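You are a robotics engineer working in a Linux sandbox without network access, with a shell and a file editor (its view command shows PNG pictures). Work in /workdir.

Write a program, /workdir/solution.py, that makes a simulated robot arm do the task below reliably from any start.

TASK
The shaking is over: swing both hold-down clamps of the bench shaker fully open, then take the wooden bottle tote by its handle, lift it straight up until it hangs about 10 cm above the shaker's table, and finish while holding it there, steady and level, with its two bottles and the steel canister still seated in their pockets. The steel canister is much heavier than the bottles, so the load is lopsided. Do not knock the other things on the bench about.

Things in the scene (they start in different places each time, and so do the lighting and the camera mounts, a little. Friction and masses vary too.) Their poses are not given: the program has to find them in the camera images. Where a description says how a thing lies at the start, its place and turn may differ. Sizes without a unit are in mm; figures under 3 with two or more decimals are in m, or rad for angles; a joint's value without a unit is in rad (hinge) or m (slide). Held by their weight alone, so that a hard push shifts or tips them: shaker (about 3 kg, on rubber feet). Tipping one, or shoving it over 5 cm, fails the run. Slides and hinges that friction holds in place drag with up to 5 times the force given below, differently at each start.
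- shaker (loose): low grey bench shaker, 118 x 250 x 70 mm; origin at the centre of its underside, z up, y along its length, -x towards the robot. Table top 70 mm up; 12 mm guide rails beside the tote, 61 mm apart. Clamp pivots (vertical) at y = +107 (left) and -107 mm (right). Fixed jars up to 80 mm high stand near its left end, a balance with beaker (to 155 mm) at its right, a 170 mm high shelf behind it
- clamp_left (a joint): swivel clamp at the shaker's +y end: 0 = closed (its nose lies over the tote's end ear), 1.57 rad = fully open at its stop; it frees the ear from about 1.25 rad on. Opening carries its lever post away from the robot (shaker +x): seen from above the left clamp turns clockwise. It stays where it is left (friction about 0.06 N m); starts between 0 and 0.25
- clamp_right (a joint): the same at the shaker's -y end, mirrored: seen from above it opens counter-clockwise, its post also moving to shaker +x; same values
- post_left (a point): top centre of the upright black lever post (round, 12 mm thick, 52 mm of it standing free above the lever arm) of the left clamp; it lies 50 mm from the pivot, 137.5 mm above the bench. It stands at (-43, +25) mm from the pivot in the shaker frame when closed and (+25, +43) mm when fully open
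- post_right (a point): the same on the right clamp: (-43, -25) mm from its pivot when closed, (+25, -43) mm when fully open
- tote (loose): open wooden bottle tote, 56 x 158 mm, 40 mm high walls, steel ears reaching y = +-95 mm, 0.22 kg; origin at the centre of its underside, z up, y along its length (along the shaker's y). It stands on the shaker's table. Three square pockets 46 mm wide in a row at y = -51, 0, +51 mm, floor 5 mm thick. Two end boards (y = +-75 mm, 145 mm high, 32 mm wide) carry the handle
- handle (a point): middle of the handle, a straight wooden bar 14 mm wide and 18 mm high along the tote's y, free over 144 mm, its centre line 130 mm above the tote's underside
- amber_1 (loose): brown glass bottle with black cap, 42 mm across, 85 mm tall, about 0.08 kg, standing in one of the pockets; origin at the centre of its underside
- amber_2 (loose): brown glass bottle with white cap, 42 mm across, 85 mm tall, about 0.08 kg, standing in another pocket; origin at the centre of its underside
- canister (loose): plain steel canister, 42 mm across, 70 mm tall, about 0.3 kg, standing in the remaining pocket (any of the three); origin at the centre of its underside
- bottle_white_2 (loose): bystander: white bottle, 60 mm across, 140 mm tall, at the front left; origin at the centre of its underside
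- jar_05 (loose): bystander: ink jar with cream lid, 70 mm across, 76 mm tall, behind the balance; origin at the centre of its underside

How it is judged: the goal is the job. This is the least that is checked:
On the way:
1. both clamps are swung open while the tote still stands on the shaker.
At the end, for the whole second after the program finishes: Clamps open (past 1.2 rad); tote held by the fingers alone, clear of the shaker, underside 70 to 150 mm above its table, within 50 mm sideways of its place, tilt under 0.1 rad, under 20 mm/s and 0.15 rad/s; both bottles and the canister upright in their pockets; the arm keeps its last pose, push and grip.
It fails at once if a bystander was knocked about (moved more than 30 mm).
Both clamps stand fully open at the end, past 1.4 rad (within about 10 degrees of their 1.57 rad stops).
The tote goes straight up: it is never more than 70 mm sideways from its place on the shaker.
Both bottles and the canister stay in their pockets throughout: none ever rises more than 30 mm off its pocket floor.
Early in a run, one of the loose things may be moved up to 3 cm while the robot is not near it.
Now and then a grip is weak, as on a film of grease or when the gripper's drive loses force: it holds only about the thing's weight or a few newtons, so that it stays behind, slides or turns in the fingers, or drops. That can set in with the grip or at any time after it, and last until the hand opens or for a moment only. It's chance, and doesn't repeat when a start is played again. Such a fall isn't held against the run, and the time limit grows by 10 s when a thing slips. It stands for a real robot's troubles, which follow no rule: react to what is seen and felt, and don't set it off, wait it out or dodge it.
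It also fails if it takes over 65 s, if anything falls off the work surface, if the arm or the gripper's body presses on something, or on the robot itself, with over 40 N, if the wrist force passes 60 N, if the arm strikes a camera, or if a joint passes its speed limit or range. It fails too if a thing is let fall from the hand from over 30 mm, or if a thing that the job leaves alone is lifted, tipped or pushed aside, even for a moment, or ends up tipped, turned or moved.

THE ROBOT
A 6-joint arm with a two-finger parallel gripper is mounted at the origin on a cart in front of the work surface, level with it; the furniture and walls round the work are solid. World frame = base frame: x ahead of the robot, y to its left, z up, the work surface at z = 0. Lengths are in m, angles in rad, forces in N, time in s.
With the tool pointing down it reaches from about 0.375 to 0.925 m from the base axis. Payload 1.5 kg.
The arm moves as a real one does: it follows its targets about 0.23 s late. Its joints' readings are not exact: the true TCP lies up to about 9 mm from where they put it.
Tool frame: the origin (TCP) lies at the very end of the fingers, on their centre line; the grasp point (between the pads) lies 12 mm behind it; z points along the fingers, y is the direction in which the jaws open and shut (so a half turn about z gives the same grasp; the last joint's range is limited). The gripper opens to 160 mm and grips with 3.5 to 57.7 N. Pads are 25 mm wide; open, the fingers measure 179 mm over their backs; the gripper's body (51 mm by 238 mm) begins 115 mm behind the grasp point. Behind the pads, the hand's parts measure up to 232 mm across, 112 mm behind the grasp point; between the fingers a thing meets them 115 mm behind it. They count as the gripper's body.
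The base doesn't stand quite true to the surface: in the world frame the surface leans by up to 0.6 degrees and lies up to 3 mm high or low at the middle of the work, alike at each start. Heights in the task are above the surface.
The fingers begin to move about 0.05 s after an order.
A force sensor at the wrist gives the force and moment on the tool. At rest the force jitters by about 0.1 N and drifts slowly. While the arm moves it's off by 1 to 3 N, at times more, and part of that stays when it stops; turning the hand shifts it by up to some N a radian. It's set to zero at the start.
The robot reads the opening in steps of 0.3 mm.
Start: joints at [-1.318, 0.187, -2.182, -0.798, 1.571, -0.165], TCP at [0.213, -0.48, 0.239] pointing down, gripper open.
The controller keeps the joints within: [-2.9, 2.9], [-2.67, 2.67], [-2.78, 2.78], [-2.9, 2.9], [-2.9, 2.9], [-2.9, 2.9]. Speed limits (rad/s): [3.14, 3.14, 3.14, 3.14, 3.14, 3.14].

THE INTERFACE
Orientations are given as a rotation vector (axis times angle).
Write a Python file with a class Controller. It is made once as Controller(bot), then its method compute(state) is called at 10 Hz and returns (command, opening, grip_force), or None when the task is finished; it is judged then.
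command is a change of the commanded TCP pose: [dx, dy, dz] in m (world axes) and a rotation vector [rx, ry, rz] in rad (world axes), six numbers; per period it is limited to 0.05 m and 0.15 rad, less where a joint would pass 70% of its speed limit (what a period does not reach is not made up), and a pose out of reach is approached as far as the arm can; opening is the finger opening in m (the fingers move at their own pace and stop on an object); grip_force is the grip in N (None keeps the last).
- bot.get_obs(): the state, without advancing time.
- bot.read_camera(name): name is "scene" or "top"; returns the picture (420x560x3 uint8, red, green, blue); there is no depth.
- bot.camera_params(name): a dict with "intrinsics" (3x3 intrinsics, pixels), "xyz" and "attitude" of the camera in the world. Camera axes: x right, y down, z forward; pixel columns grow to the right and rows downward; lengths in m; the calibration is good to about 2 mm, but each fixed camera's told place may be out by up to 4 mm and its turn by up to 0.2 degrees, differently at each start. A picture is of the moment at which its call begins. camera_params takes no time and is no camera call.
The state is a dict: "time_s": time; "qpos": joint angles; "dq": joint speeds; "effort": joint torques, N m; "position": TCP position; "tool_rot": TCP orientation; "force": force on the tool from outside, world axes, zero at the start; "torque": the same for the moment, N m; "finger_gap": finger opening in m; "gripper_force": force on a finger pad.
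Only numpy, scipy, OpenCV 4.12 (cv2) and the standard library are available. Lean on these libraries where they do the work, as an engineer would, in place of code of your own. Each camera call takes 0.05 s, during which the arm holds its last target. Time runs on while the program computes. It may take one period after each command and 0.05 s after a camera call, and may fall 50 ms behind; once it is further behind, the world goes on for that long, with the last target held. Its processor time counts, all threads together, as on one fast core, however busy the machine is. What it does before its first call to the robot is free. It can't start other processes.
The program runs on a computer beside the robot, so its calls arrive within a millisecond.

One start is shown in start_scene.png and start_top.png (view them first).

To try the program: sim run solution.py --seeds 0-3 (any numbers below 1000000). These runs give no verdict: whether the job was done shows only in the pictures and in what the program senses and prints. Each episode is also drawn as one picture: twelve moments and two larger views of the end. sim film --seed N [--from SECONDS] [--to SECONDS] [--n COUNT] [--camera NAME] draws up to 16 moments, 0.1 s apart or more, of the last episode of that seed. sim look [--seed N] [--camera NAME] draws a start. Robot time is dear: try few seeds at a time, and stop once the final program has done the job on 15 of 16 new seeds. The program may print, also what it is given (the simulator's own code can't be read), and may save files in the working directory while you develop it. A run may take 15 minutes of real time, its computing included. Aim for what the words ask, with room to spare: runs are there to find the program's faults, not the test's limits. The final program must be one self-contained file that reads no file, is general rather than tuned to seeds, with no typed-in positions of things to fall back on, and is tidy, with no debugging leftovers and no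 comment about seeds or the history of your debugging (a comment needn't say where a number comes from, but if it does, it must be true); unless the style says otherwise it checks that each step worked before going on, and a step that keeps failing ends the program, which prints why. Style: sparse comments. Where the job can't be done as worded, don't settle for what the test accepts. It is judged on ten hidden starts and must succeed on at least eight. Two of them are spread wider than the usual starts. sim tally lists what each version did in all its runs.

View /workdir/start_scene.png

View /workdir/start_top.png

```bash
cd /workdir; ls -la; sim --help; nproc; python3 -c "import cv2,scipy,numpy;print(cv2.__version__,scipy.__version__,numpy.__version__)"
```

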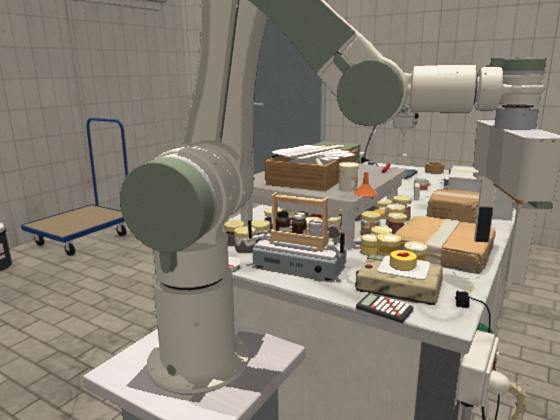

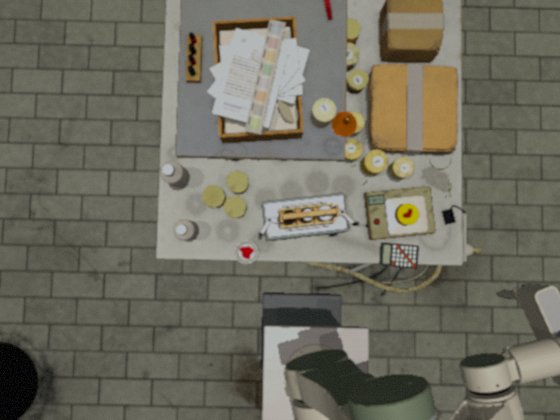

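```text
total 736
drwxr-xr-x  3 agent agent   4096 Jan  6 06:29 .
drwxr-xr-x 23 root  root    4096 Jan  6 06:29 ..
drwxr-xr-x  2 agent agent   4096 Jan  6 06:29 pics
-rw-r--r--  1 agent agent 378467 Jan  1  1970 start_scene.png
-rw-r--r--  1 agent agent 356938 Jan  1  1970 start_top.png
usage: sim [-h] {run,look,film,tally} ...

positional arguments:
  {run,look,film,tally}

options:
  -h, --help            show this help message and exit
4
4.12.0 1.16.1 2.3.5
```

```bash
cd /workdir; for c in run look film tally; do sim $c --help; done; ls pics
cat > grab.py <<'E'
import numpy as np, cv2, pickle, time, os
class Controller:
    def __init__(s,bot):
        s.bot=bot
        d={n:(bot.read_camera(n),bot.camera_params(n)) for n in ("scene","top")}
        d['obs']=bot.get_obs()
        print({n:d[n][1] for n in ("scene","top")}, d['obs'])
        os.makedirs('/workdir/data',exist_ok=True)
        pickle.dump(d,open('/workdir/data/g_%d.pkl'%time.time_ns(),'wb'))
    def compute(s,st): return None
E
sim run grab.py --seeds 0-1; ls data pics
```

```bash
cd /workdir; python3 -c "
import cv2,numpy as np
a=cv2.imread('start_scene.png')[170:300,215:385];b=cv2.imread('start_top.png')[155:285,220:390]
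cv2.imwrite('z.png',np.vstack([cv2.resize(x,None,fx=6,fy=6,interpolation=cv2.INTER_CUBIC) for x in (a,b)]))"
```

View /workdir/z.png

```text
usage: sim run [-h] [--seeds SEEDS] [--film] program

positional arguments:
  program

options:
  -h, --help     show this help message and exit
  --seeds SEEDS
  --film
usage: sim look [-h] [--seed SEED] [--camera CAMERA]

options:
  -h, --help       show this help message and exit
  --seed SEED
  --camera CAMERA
usage: sim film [-h] [--seed SEED] [--from START] [--to STOP] [--n N]
                [--camera CAMERA]

options:
  -h, --help       show this help message and exit
  --seed SEED
  --from START
  --to STOP
  --n N
  --camera CAMERA
usage: sim tally [-h] [program]

positional arguments:
  program

options:
  -h, --help  show this help message and exit
seed 0: ran (1.4 s)
  peaks (forces smoothed over 0.04 s; joint_speed as a share of its limit): {'wrist_N': 0.12, 'joint_speed': 0.0}
  printed:
    {'scene': {'intrinsics': array([[446.57645502,   0.        , 278.24887744],
           [  0.        , 446.57645502, 209.8043023 ],
           [  0.        ,   0.        ,   1.        ]]), 'xyz': array([-0.5544199 , -0.54348529,  0.51050493]), 'attitude': array([-1.66791023,  0.94307272, -0.67295033])}, 'top': {'intrinsics': array([[467.79479112,   0.        , 274.86383535],
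           [  0.        , 467.79479112, 207.74390293],
           [  0.        ,   0.        ,   1.        ]]), 'xyz': array([0.40411224, 0.16636903, 1.44717763]), 'attitude': array([-2.17908136,  2.16980526, -0.10786231])}} {'time_s': 0.1, 'qpos': array([-1.31814027,  0.18709096, -2.18977333, -0.79182513,  1.57093977,
           -0.16519877]), 'dq': array([-3.19079132e-03, -4.80634173e-03,  3.32589724e-03,  8.84391324e-04,
           -3.29051480e-03, -9.47600571e-05]), 'effort': array([-2.94940936e-01, -3.49987413e+01,  1.97370842e+01, -5.02248995e+00,
           -2.99623220e-02,  2.39568255e-02]), 'position': array([ 0.2116    , -0.47409494,  0.23364863]), 'tool_rot': array([-2.62569326,  1.70705936,  0.01629351]), 'force': array([-0.01988221,  0.01152648, -0.03636646]), 'torque': array([ 0.01708421, -0.00505326,  0.00745126]), 'gripper_force': 0.0, 'finger_gap': 0.15988999999999998}
seed 1: ran (1.4 s)
  peaks (forces smoothed over 0.04 s; joint_speed as a share of its limit): {'wrist_N': 0.12, 'joint_speed': 0.0}
  printed:
    {'scene': {'intrinsics': array([[446.57645502,   0.        , 278.24887744],
           [  0.        , 446.57645502, 209.8043023 ],
           [  0.        ,   0.        ,   1.        ]]), 'xyz': array([-0.53915508, -0.52567434,  0.51518537]), 'attitude': array([-1.68407516,  0.92340052, -0.69157542])}, 'top': {'intrinsics': array([[467.79479112,   0.        , 274.86383535],
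           [  0.        , 467.79479112, 207.74390293],
           [  0.        ,   0.        ,   1.        ]]), 'xyz': array([0.40638749, 0.15491708, 1.44432738]), 'attitude': array([-2.16897483,  2.21085023, -0.0875839 ])}} {'time_s': 0.1, 'qpos': array([-1.31813565,  0.18709512, -2.18977372, -0.79183523,  1.57094074,
           -0.16519393]), 'dq': array([ 0.00085142, -0.00055002,  0.00287112, -0.00226073,  0.00063792,
           -0.00017988]), 'effort': array([-3.39158762e-01, -3.49816213e+01,  1.97308425e+01, -5.01372739e+00,
           -1.52843221e-02,  2.83540497e-03]), 'position': array([ 0.21160299, -0.47409599,  0.23364838]), 'tool_rot': array([-2.62569569,  1.70706135,  0.01628615]), 'force': array([ 0.0686555 ,  0.10298933, -0.07806527]), 'torque': array([0.00675752, 0.0051491 , 0.0064686 ]), 'gripper_force': 0.0, 'finger_gap': 0.15988999999999998}
2 run
data:
g_1799217038414956912.pkl
g_1799217038581154146.pkl

pics:
```

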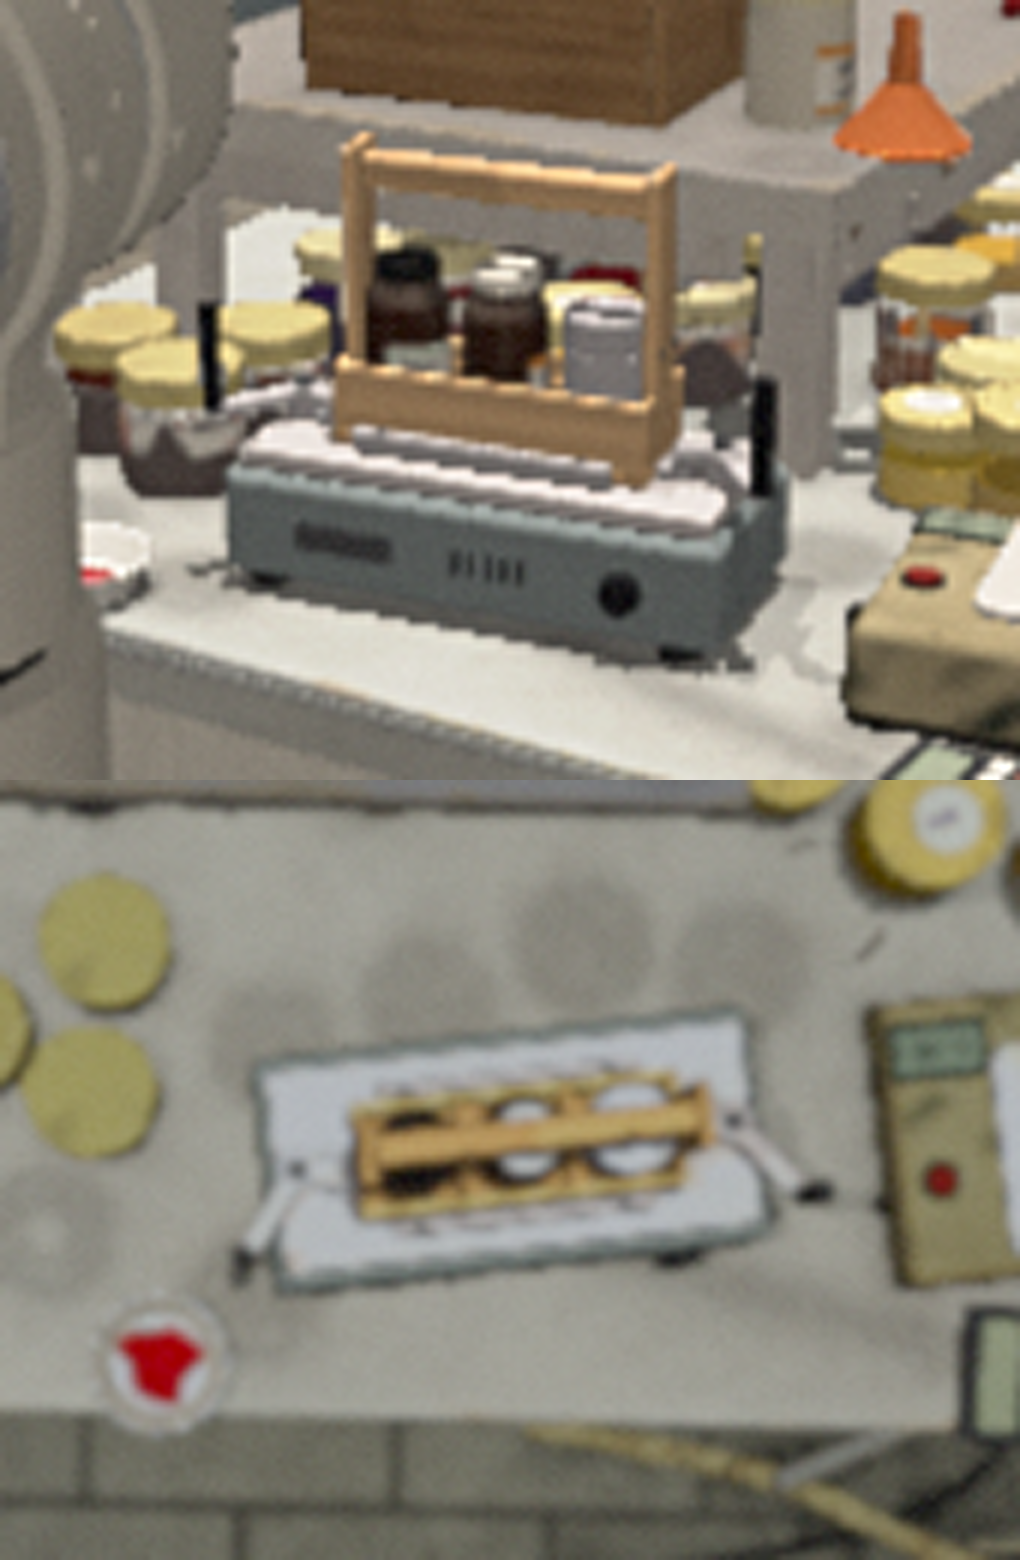

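```bash
cd /workdir; sim look --seed 2; ls pics; sim run grab.py --seeds 2-13 | grep -c ran; cat > mont.py <<'E'
import pickle,glob,cv2,numpy as np
D=[pickle.load(open(f,'rb')) for f in sorted(glob.glob('data/g_*'))]
for n,(y0,y1,x0,x1) in dict(scene=(150,320,190,440),top=(130,300,170,420)).items():
    ims=[cv2.resize(d[n][0][y0:y1,x0:x1,::-1],None,fx=2,fy=2,interpolation=cv2.INTER_CUBIC) for d in D]
    while len(ims)%4: ims.append(ims[0]*0)
    cv2.imwrite('m_%s.png'%n,np.vstack([np.hstack(ims[i:i+4]) for i in range(0,len(ims),4)]))
for d in D: print(d['scene'][1]['xyz'],d['top'][1]['xyz'],d['obs']['position'])
E
python3 mont.py
```

View /workdir/m_scene.png

View /workdir/m_top.png

```text
picture: /workdir/pics/look_1.png
look_1.png
12
[-0.53915508 -0.52567434  0.51518537] [0.40638749 0.15491708 1.44432738] [ 0.21160299 -0.47409599  0.23364838]
[-0.5544199  -0.54348529  0.51050493] [0.40411224 0.16636903 1.44717763] [ 0.2116     -0.47409494  0.23364863]
[-0.55853754 -0.54537323  0.52104817] [0.39067062 0.14840807 1.47083814] [ 0.21158744 -0.47413098  0.23369539]
[-0.54967207 -0.53413957  0.52522116] [0.40619435 0.14784723 1.4663156 ] [ 0.21159488 -0.47409922  0.23364996]
[-0.54849011 -0.51708511  0.51259792] [0.38172083 0.15402065 1.47100432] [ 0.21159755 -0.47410149  0.23365933]
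[-0.54305682 -0.52270198  0.53501047] [0.40818974 0.15340858 1.44181847] [ 0.2115981  -0.47409735  0.23364953]
[-0.53739196 -0.51723987  0.53623205] [0.39038945 0.13479669 1.47059138] [ 0.2115948  -0.47410221  0.23365359]
[-0.56779865 -0.53847229  0.50858693] [0.40824395 0.16489125 1.44052483] [ 0.21158772 -0.47409887  0.23364695]
[-0.57063209 -0.52517267  0.53181453] [0.38072638 0.16140567 1.46087161] [ 0.2115941  -0.47409767  0.2336527 ]
[-0.55667193 -0.51239203  0.51193787] [0.37809179 0.14810547 1.46695888] [ 0.21159552 -0.47410383  0.23365475]
[-0.56755169 -0.52414529  0.50975851] [0.39415332 0.15149733 1.4741855 ] [ 0.21159627 -0.4740967   0.23365344]
[-0.56695017 -0.52023263  0.53278614] [0.38399334 0.15251712 1.44124612] [ 0.21159481 -0.47409307  0.23364956]
[-0.53792589 -0.52994788  0.52811813] [0.38734206 0.14603664 1.47356732] [ 0.2115967  -0.4740956   0.23365293]
[-0.54903523 -0.5270038   0.51371293] [0.40570224 0.13923493 1.44928334] [ 0.21159828 -0.47410071  0.23365354]
```

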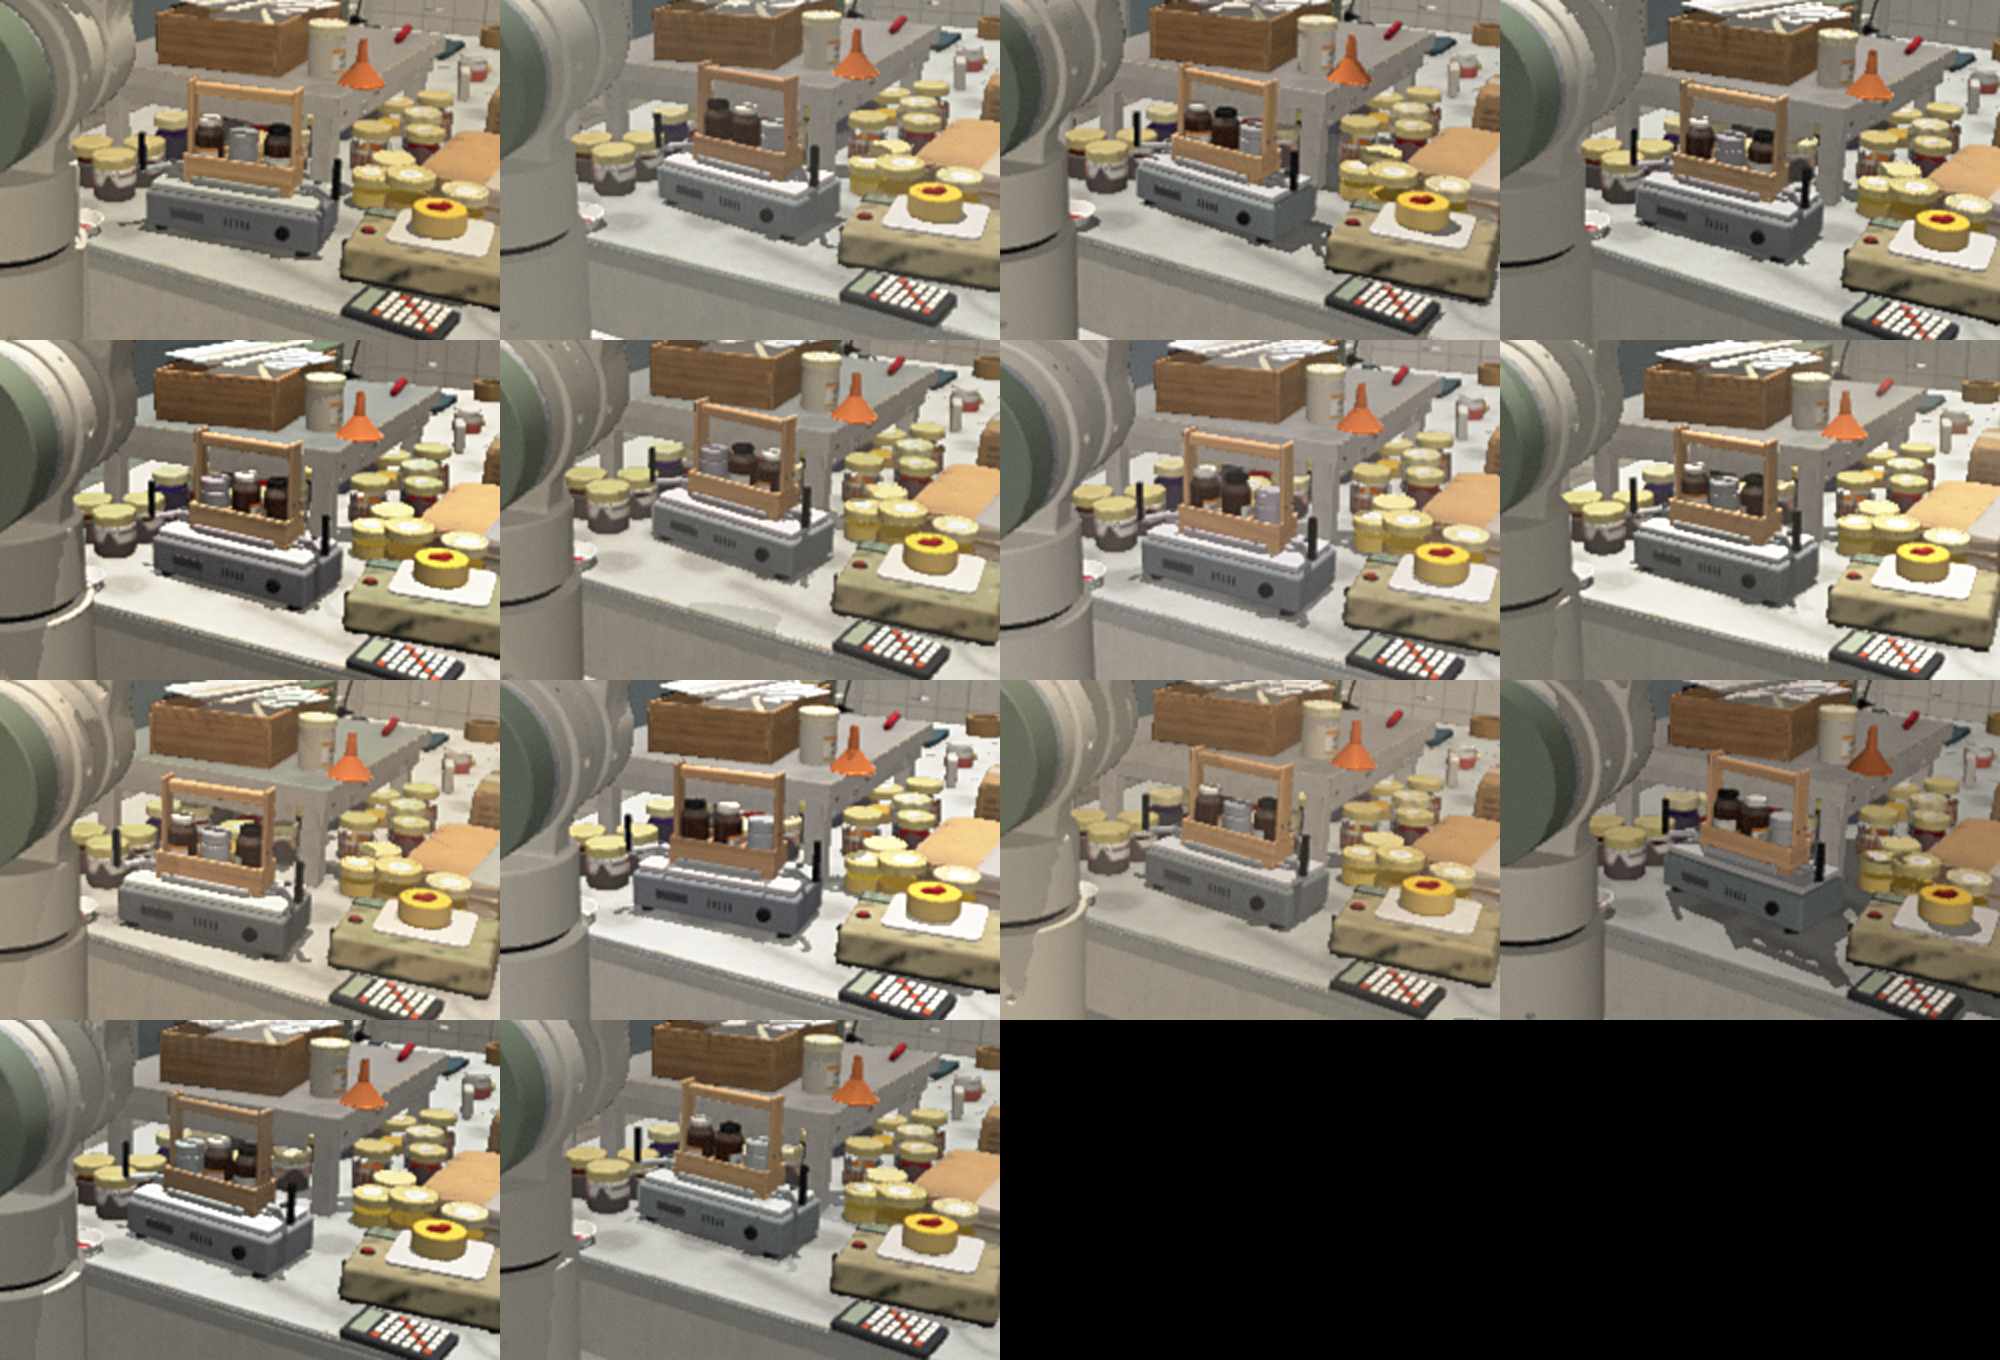

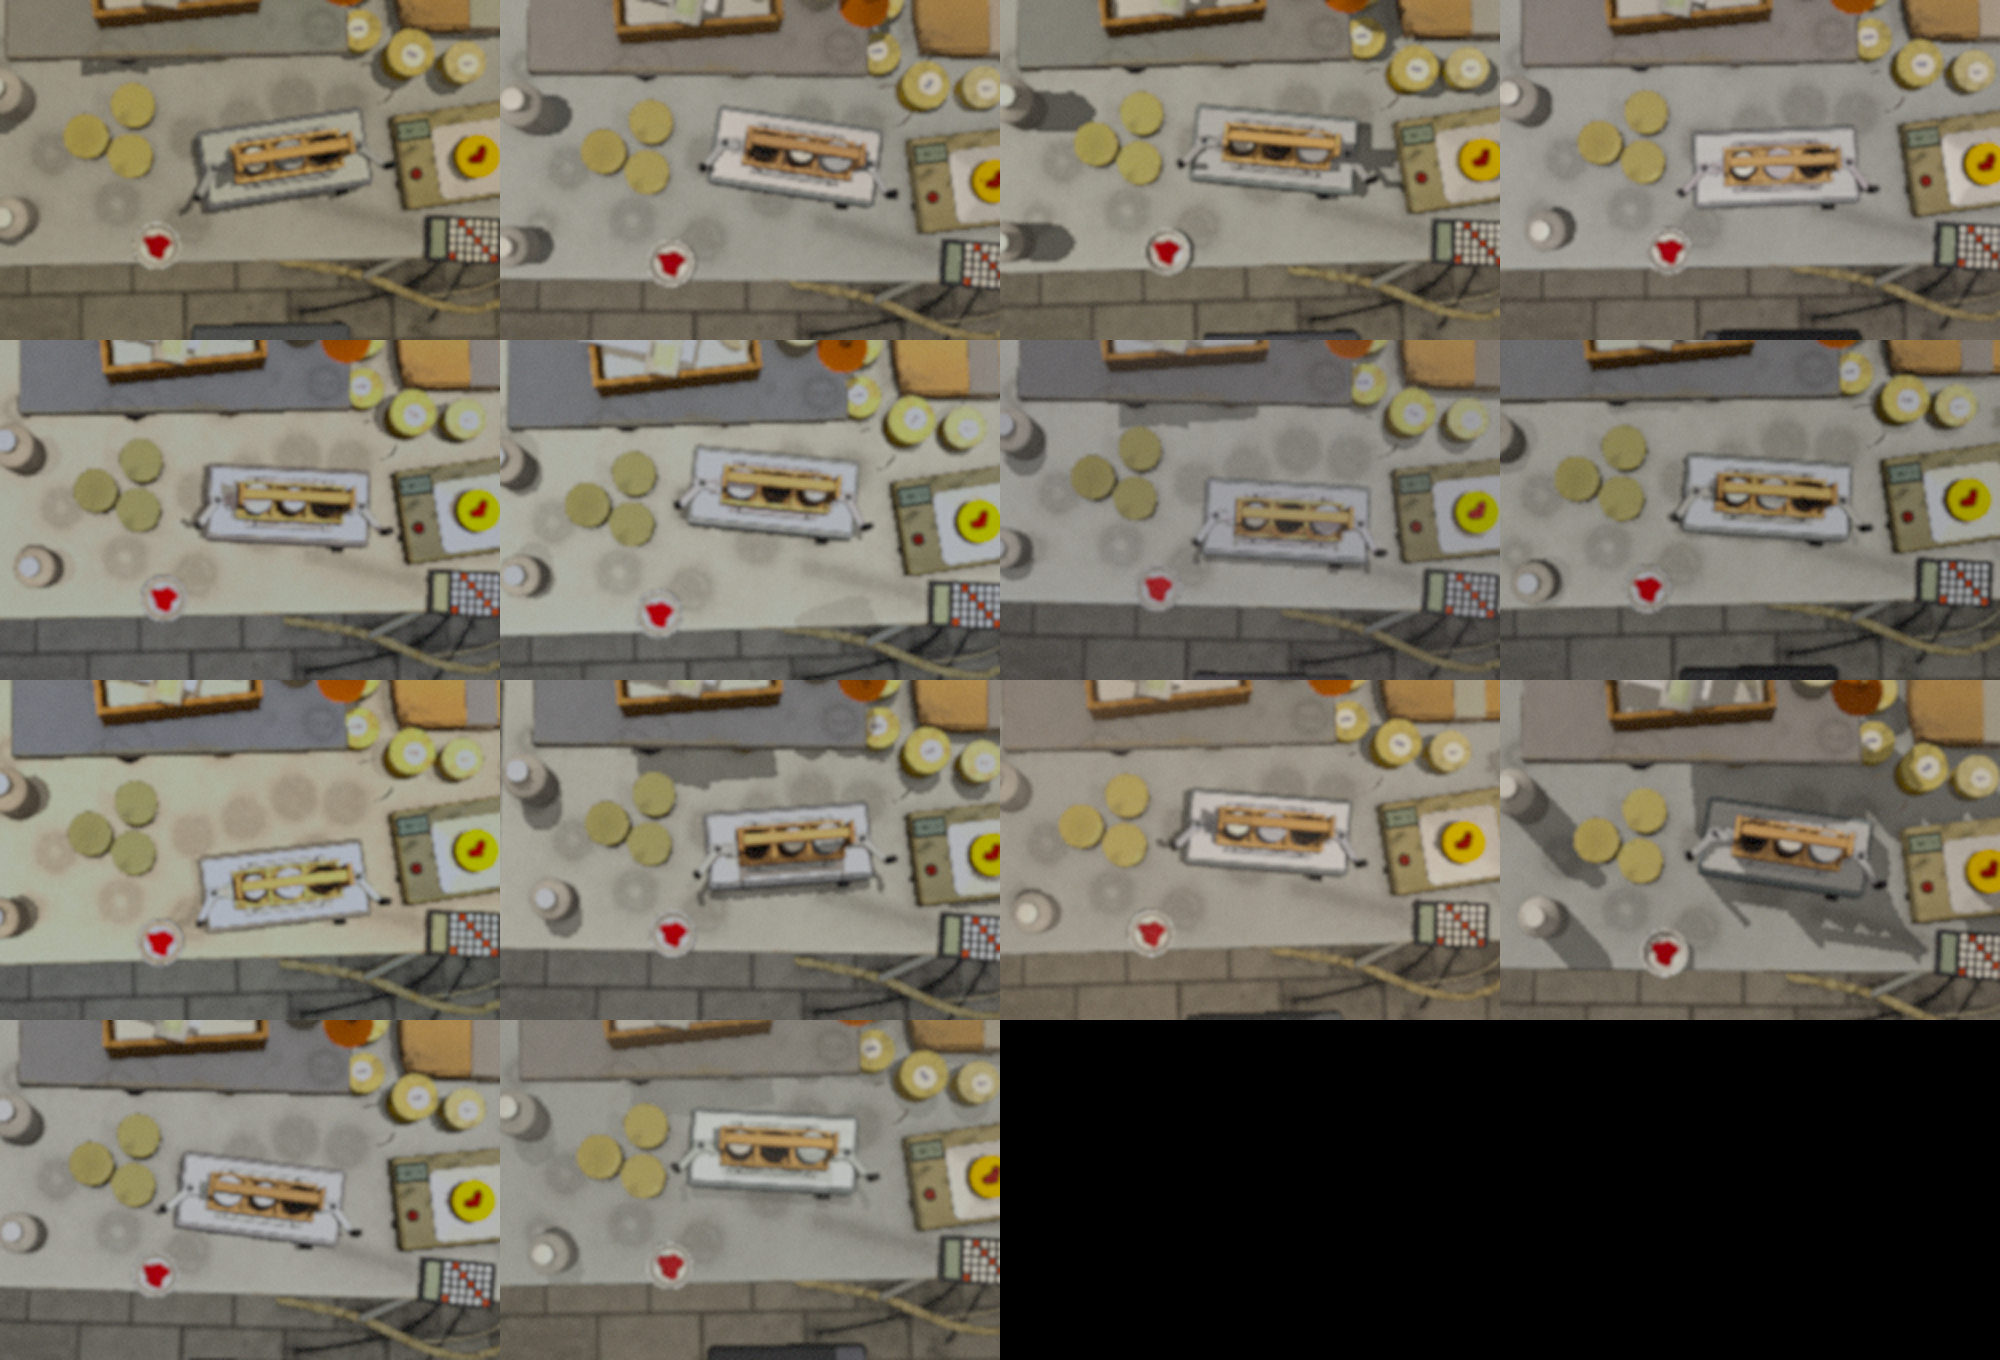

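```bash
cd /workdir; cat > vis.py <<'E'
import cv2
import numpy as np
from scipy.ndimage import map_coordinates
from scipy.optimize import least_squares, minimize
from scipy.spatial.transform import Rotation

TABLE_Z = 0.070
PIVOT_Y = 0.107
LEVER = 0.050
LEVER_PHASE = np.arctan2(25, 43)
POST_TOP = 0.1375
POST_RADIUS = 0.006
OPEN_ANGLE = 1.57
HANDLE_Z = 0.130
POCKETS = (-0.051, 0.0, 0.051)
LEFT, RIGHT = 1, -1


def box(half_x, y0, y1, z0, z1):
    return np.array([(x, y, z) for x in (-half_x, half_x) for y in (y0, y1) for z in (z0, z1)])


def cylinder(y, radius, z0, z1):
    turn = np.linspace(0, 2 * np.pi, 12, endpoint=False)
    return np.array([(radius * np.cos(a), y + radius * np.sin(a), z) for a in turn for z in (z0, z1)])


# Convex parts of the tote and whether each is wood, in drawing order (far to near).
TOTE_PARTS = ([(box(0.028, -0.079, 0.079, 0.004, 0.040), 255), (box(0.016, 0.072, 0.079, 0.04, 0.145), 255)]
              + [(cylinder(y, 0.021, 0.040, 0.075), 0) for y in POCKETS]
              + [(box(0.016, -0.079, -0.072, 0.04, 0.145), 255), (box(0.007, -0.075, 0.075, 0.121, 0.139), 255)])


def tote_to_world(pose, points):
    """pose = (x, y, z, yaw, tilt); tilt is about the tote's x axis."""
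    return points @ Rotation.from_euler("xz", [pose[4], pose[3]]).as_matrix().T + pose[:3]


def turn_z(yaw):
    c, s = np.cos(yaw), np.sin(yaw)
    return np.array([[c, -s, 0], [s, c, 0], [0, 0, 1]])


class View:
    """One picture with its camera model."""

    def __init__(self, image, params, shift=(0, 0)):
        self.rgb = image.astype(np.float32) / 255
        self.origin = np.asarray(params["xyz"])
        self.matrix = params["intrinsics"] @ Rotation.from_rotvec(params["attitude"]).as_matrix().T
        self.shift = np.array(shift, float)
        hue, sat, self.value = cv2.split(cv2.cvtColor(self.rgb, cv2.COLOR_RGB2HSV))
        self.sat = sat
        self.wood = (np.clip((sat - 0.18) / 0.22, 0, 1) * np.clip((20 - abs(hue - 33)) / 7, 0, 1)
                     * np.clip((self.value - 0.22) / 0.15, 0, 1))

    def project(self, points):
        p = (points - self.origin) @ self.matrix.T
        return p[..., :2] / p[..., 2:] + self.shift

    def sample(self, layer, points):
        uv = self.project(points)
        return map_coordinates(layer, [uv[..., 1], uv[..., 0]], order=1, mode="nearest")

    def match(self, pose, shift=(0, 0)):
        """Correlation of the tote's drawn outline with the wood-coloured pixels."""
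        half, fine = 44, 3
        corner = np.round(self.project(pose[:3] + [0, 0, 0.07]) + shift) - half
        place = Rotation.from_euler("xz", [pose[4], pose[3]]).as_matrix().T
        canvas = np.zeros((2 * half * fine,) * 2, np.uint8)
        for points, colour in TOTE_PARTS:
            uv = (self.project(points @ place + pose[:3]) + shift - corner + 0.5) * fine - 0.5
            cv2.fillConvexPoly(canvas, cv2.convexHull(np.int32(uv * 16)), colour, cv2.LINE_8, 4)
        drawn = cv2.GaussianBlur(np.float32(cv2.resize(canvas, (2 * half,) * 2, interpolation=cv2.INTER_AREA)), (0, 0), 0.7)
        near = cv2.dilate(np.uint8(drawn > 60), np.ones((7, 7), np.uint8)) > 0
        seen = cv2.getRectSubPix(self.wood, (2 * half,) * 2, tuple(corner + half - 0.5))
        a, b = drawn[near] - drawn[near].mean(), seen[near] - seen[near].mean()
        return float(a @ b / np.sqrt((a @ a) * (b @ b) + 1e-6))


def climb(score, start, steps, calls=160):
    start, steps = np.array(start, float), np.array(steps)
    n = len(start)
    best = minimize(lambda d: -score(start + d * steps), np.zeros(n), method="Nelder-Mead",
                    options=dict(initial_simplex=np.vstack([np.zeros(n), np.eye(n)]) - 0.25, xatol=0.04, fatol=1e-3, maxfev=calls))
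    return start + best.x * steps, -best.fun


def standing(x, y, yaw):
    return np.array([x, y, TABLE_Z, yaw, 0.0])


def search_tote(top, scene):
    """Rough pose of the standing tote, from a sweep over the arm's reach."""
    grid = np.mgrid[0.3:0.95:0.005, -0.5:0.5:0.005].reshape(2, -1).T
    grid = np.c_[grid, np.full(len(grid), TABLE_Z)]
    for view in (top, scene):
        grid = grid[view.sample(cv2.dilate(view.wood, np.ones((5, 5))), grid + [0, 0, HANDLE_Z]) > 0.5]
    along = np.linspace(-0.07, 0.07, 7)
    bar = [(0, y, HANDLE_Z) for y in along]
    probes = {top: (bar, [(x, y, 0.02) for x in (-0.045, 0.045) for y in along] + [(0, y, HANDLE_Z) for y in (-0.105, 0.105)]),
              scene: (bar + [(-0.028, y, 0.022) for y in along] + [(0, y, z) for y in (-0.075, 0.075) for z in (0.06, 0.08, 0.1)],
                      [(0, y, z) for y in along[2:-1] for z in (0.06, 0.105)] + [(-0.028, y, -0.02) for y in along])}
    soft = {view: cv2.GaussianBlur(view.wood, (0, 0), 1.2) for view in probes}
    found = []
    for yaw in np.arange(-0.7, 0.71, 0.07):
        score = sum(sign * view.sample(soft[view], grid[:, None] + np.array(points) @ turn_z(yaw).T).mean(1)
                    for view in probes for sign, points in zip((1, -1), probes[view]))
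        found += [(score[i], *grid[i, :2], yaw) for i in np.argsort(score)[-1:]]
    return standing(*max(found)[1:]) if found else None


def locate_tote(top, scene):
    """Pose of the standing tote and the fit's quality; sets each view's pixel shift so that both agree on it."""
    pose = search_tote(top, scene)
    if pose is None:
        return None, 0.0
    p, top_fit = climb(lambda p: top.match(standing(*p)), pose[[0, 1, 3]], [0.006, 0.006, 0.06])
    pose = standing(*p)
    shift, scene_fit = climb(lambda s: scene.match(pose, s), [0, 0], [2, 2])
    middle = pose[:3] + [0, 0, 0.08]
    pixels = {top: top.project(middle), scene: scene.project(middle) + shift}
    move = least_squares(lambda d: np.r_[[*(top.project(middle + d) - pixels[top]), *(scene.project(middle + d) - pixels[scene])], d[2] / 0.002], np.zeros(3), x_scale=0.003).x
    move[2] = 0
    for view in pixels:
        view.shift += pixels[view] - view.project(middle + move)
    pose[:3] += move
    return pose, (top_fit, scene_fit)


def radial(side, angle):
    """Direction from a clamp's pivot to its post, in the shaker's frame."""
    return np.stack([-np.cos(angle + LEVER_PHASE), side * np.sin(angle + LEVER_PHASE), 0 * angle], -1)


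def locate_post(views, pose, side):
    """Clamp angle, lever length and contrast of the dark upright post."""
    angle, length = [g.ravel() for g in np.meshgrid(np.arange(-0.15, 1.75, 0.015), LEVER + np.arange(-0.008, 0.0081, 0.001))]
    feet = (radial(side, angle) * length[:, None] + [0, side * PIVOT_Y, 0]) @ turn_z(pose[3]).T + [*pose[:2], 0]
    axis = feet[:, None] + np.outer(np.linspace(POST_TOP - 0.042, POST_TOP - 0.005, 6), [0, 0, 1])
    score = 0
    for view in views:
        shade = np.log(view.value + 0.08)
        across = np.cross(feet[0] - view.origin, [0, 0, 1])
        across /= np.linalg.norm(across)
        core = np.mean([view.sample(shade, axis + d * across) for d in (-0.003, 0, 0.003)], 0)
        flanks = [view.sample(shade, axis + d * across) for d in (-0.011, 0.011)]
        score = score + (np.minimum(*flanks) + np.mean(flanks, 0) - 2 * core).mean(1) / 2 - 0.5*np.maximum(core.mean(1)-np.log(0.25),0)
    best = np.argmax(score)
    return angle[best], length[best], score[best] / len(views)
E
cat > t.py <<'E'
import pickle,glob,time
from vis import *
D=[pickle.load(open(f,'rb')) for f in sorted(glob.glob('data/g_*'))]
out={0:[],1:[]}
for d in D:
    t=time.time()
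    top,sc=View(*d['top']),View(*d['scene'])
    pose,q=locate_tote(top,sc); t1=time.time()
    P={s:locate_post([top,sc],pose,s) for s in (1,-1)}
    can=[float(np.median(sc.sample(sc.value,tote_to_world(pose,np.array([(-0.019,y+dy,z) for dy in (-.008,0,.008) for z in (.055,.06,.065)]))))) for y in POCKETS]
    print(pose.round(3)[[0,1,3]],np.round(q,2),top.shift.round(1),sc.shift.round(1),np.round(P[1],3),np.round(P[-1],3),np.round(can,2),'%.2f %.2f'%(t1-t,time.time()-t1))
    for k,v in enumerate((top,sc)):
        c=np.round(v.project(pose[:3]+[0,0,.05])).astype(int)-[62,45]
        im=(v.rgb[c[1]:c[1]+90,c[0]:c[0]+124,::-1]*255).astype(np.uint8)
        im=cv2.resize(im,None,fx=4,fy=4,interpolation=cv2.INTER_CUBIC)
        f=lambda p:np.int32((v.project(p)-c+.5)*4)
        for p,col in TOTE_PARTS:
            if col: cv2.polylines(im,[cv2.convexHull(f(tote_to_world(pose,p)))],True,(255,0,0))
        cv2.polylines(im,[cv2.convexHull(f(tote_to_world(pose,box(.059,-.125,.125,-.008,-.008))))],True,(0,255,0))
        for s in P:
            p=radial(s,P[s][0])*P[s][1]+[0,s*PIVOT_Y,0]
            a=f(tote_to_world(pose,np.array([p+[0,0,.0675],p+[0,0,.0155],[0,s*PIVOT_Y,.018]])))
            cv2.line(im,tuple(a[0]),tuple(a[1]),(0,0,255));cv2.circle(im,tuple(a[2]),2,(0,0,255))
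        out[k].append(im)
for k,ims in out.items():
    while len(ims)%4: ims.append(ims[0]*0)
    cv2.imwrite('o%d.png'%k,np.vstack([np.hstack(ims[i:i+4]) for i in range(0,len(ims),4)]))
E
python3 t.py
```

View /workdir/o0.png

View /workdir/o1.png

```text
[0.501 0.028 0.137] [0.92 0.84] [-0.9  0.8] [ 1.2 -1. ] [0.15  0.05  0.937] [0.24  0.049 1.074] [0.16 0.44 0.17] 2.22 0.04
[ 0.539  0.033 -0.154] [0.91 0.73] [-0.2  0.3] [ 0.3 -1.2] [-0.     0.051  0.509] [0.165 0.051 0.828] [0.46 0.24 0.24] 0.89 0.03
[ 0.527  0.053 -0.123] [0.93 0.79] [ 0.6 -0.3] [-0.7 -0.3] [0.12  0.051 1.014] [0.18  0.05  0.845] [0.48 0.17 0.17] 0.74 0.05
[0.499 0.055 0.021] [0.89 0.84] [ 0.9 -0.3] [-0.8 -1.2] [0.24  0.051 0.775] [0.06  0.049 0.872] [0.17 0.39 0.17] 0.86 0.04
[ 0.512  0.029 -0.059] [0.83 0.82] [0.2 0.2] [-0.  -1.2] [0.09  0.05  0.728] [0.18  0.051 0.932] [0.15 0.16 0.38] 0.64 0.04
[ 0.547  0.045 -0.127] [0.84 0.74] [0.1 0.2] [ 0.1 -1.1] [0.165 0.05  0.62 ] [0.015 0.05  0.75 ] [0.22 0.22 0.45] 0.63 0.04
[ 0.481  0.027 -0.035] [0.83 0.83] [0.7 0.2] [-0.4 -2.2] [0.045 0.051 0.574] [0.03 0.05 0.72] [0.52 0.24 0.25] 0.58 0.06
[ 0.509  0.039 -0.08 ] [0.89 0.8 ] [-0.1  0. ] [0.1 0.2] [0.045 0.051 0.812] [0.12  0.049 0.772] [0.22 0.41 0.22] 0.70 0.05
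[0.454 0.03  0.082] [0.5  0.82] [0.4 0.3] [-0.  -2.2] [-0.     0.05   0.576] [0.09  0.049 0.783] [0.24 0.53 0.25] 0.65 0.06
[0.514 0.049 0.089] [0.88 0.84] [0.5 0. ] [-0.4 -1.5] [0.195 0.05  0.887] [0.24  0.051 0.966] [0.45 0.17 0.17] 0.65 0.04
[ 0.525  0.038 -0.109] [0.9  0.77] [-0.   0.4] [ 0.4 -2. ] [0.225 0.052 0.447] [0.06  0.049 0.606] [0.25 0.51 0.26] 0.87 0.04
[ 0.527  0.04  -0.145] [0.93 0.78] [-0.1  0. ] [0.1 0.1] [0.105 0.051 0.939] [0.09  0.05  0.932] [0.45 0.15 0.16] 0.71 0.04
[ 0.495  0.064 -0.096] [0.86 0.79] [-0.6  0.6] [ 0.9 -0.9] [0.24  0.052 0.806] [0.21  0.05  0.988] [0.14 0.15 0.38] 0.68 0.03
[ 0.546  0.062 -0.076] [0.89 0.75] [0.3 0.1] [-0.1 -1.4] [0.195 0.051 0.922] [0.24  0.05  0.758] [0.44 0.15 0.15] 0.61 0.03
```

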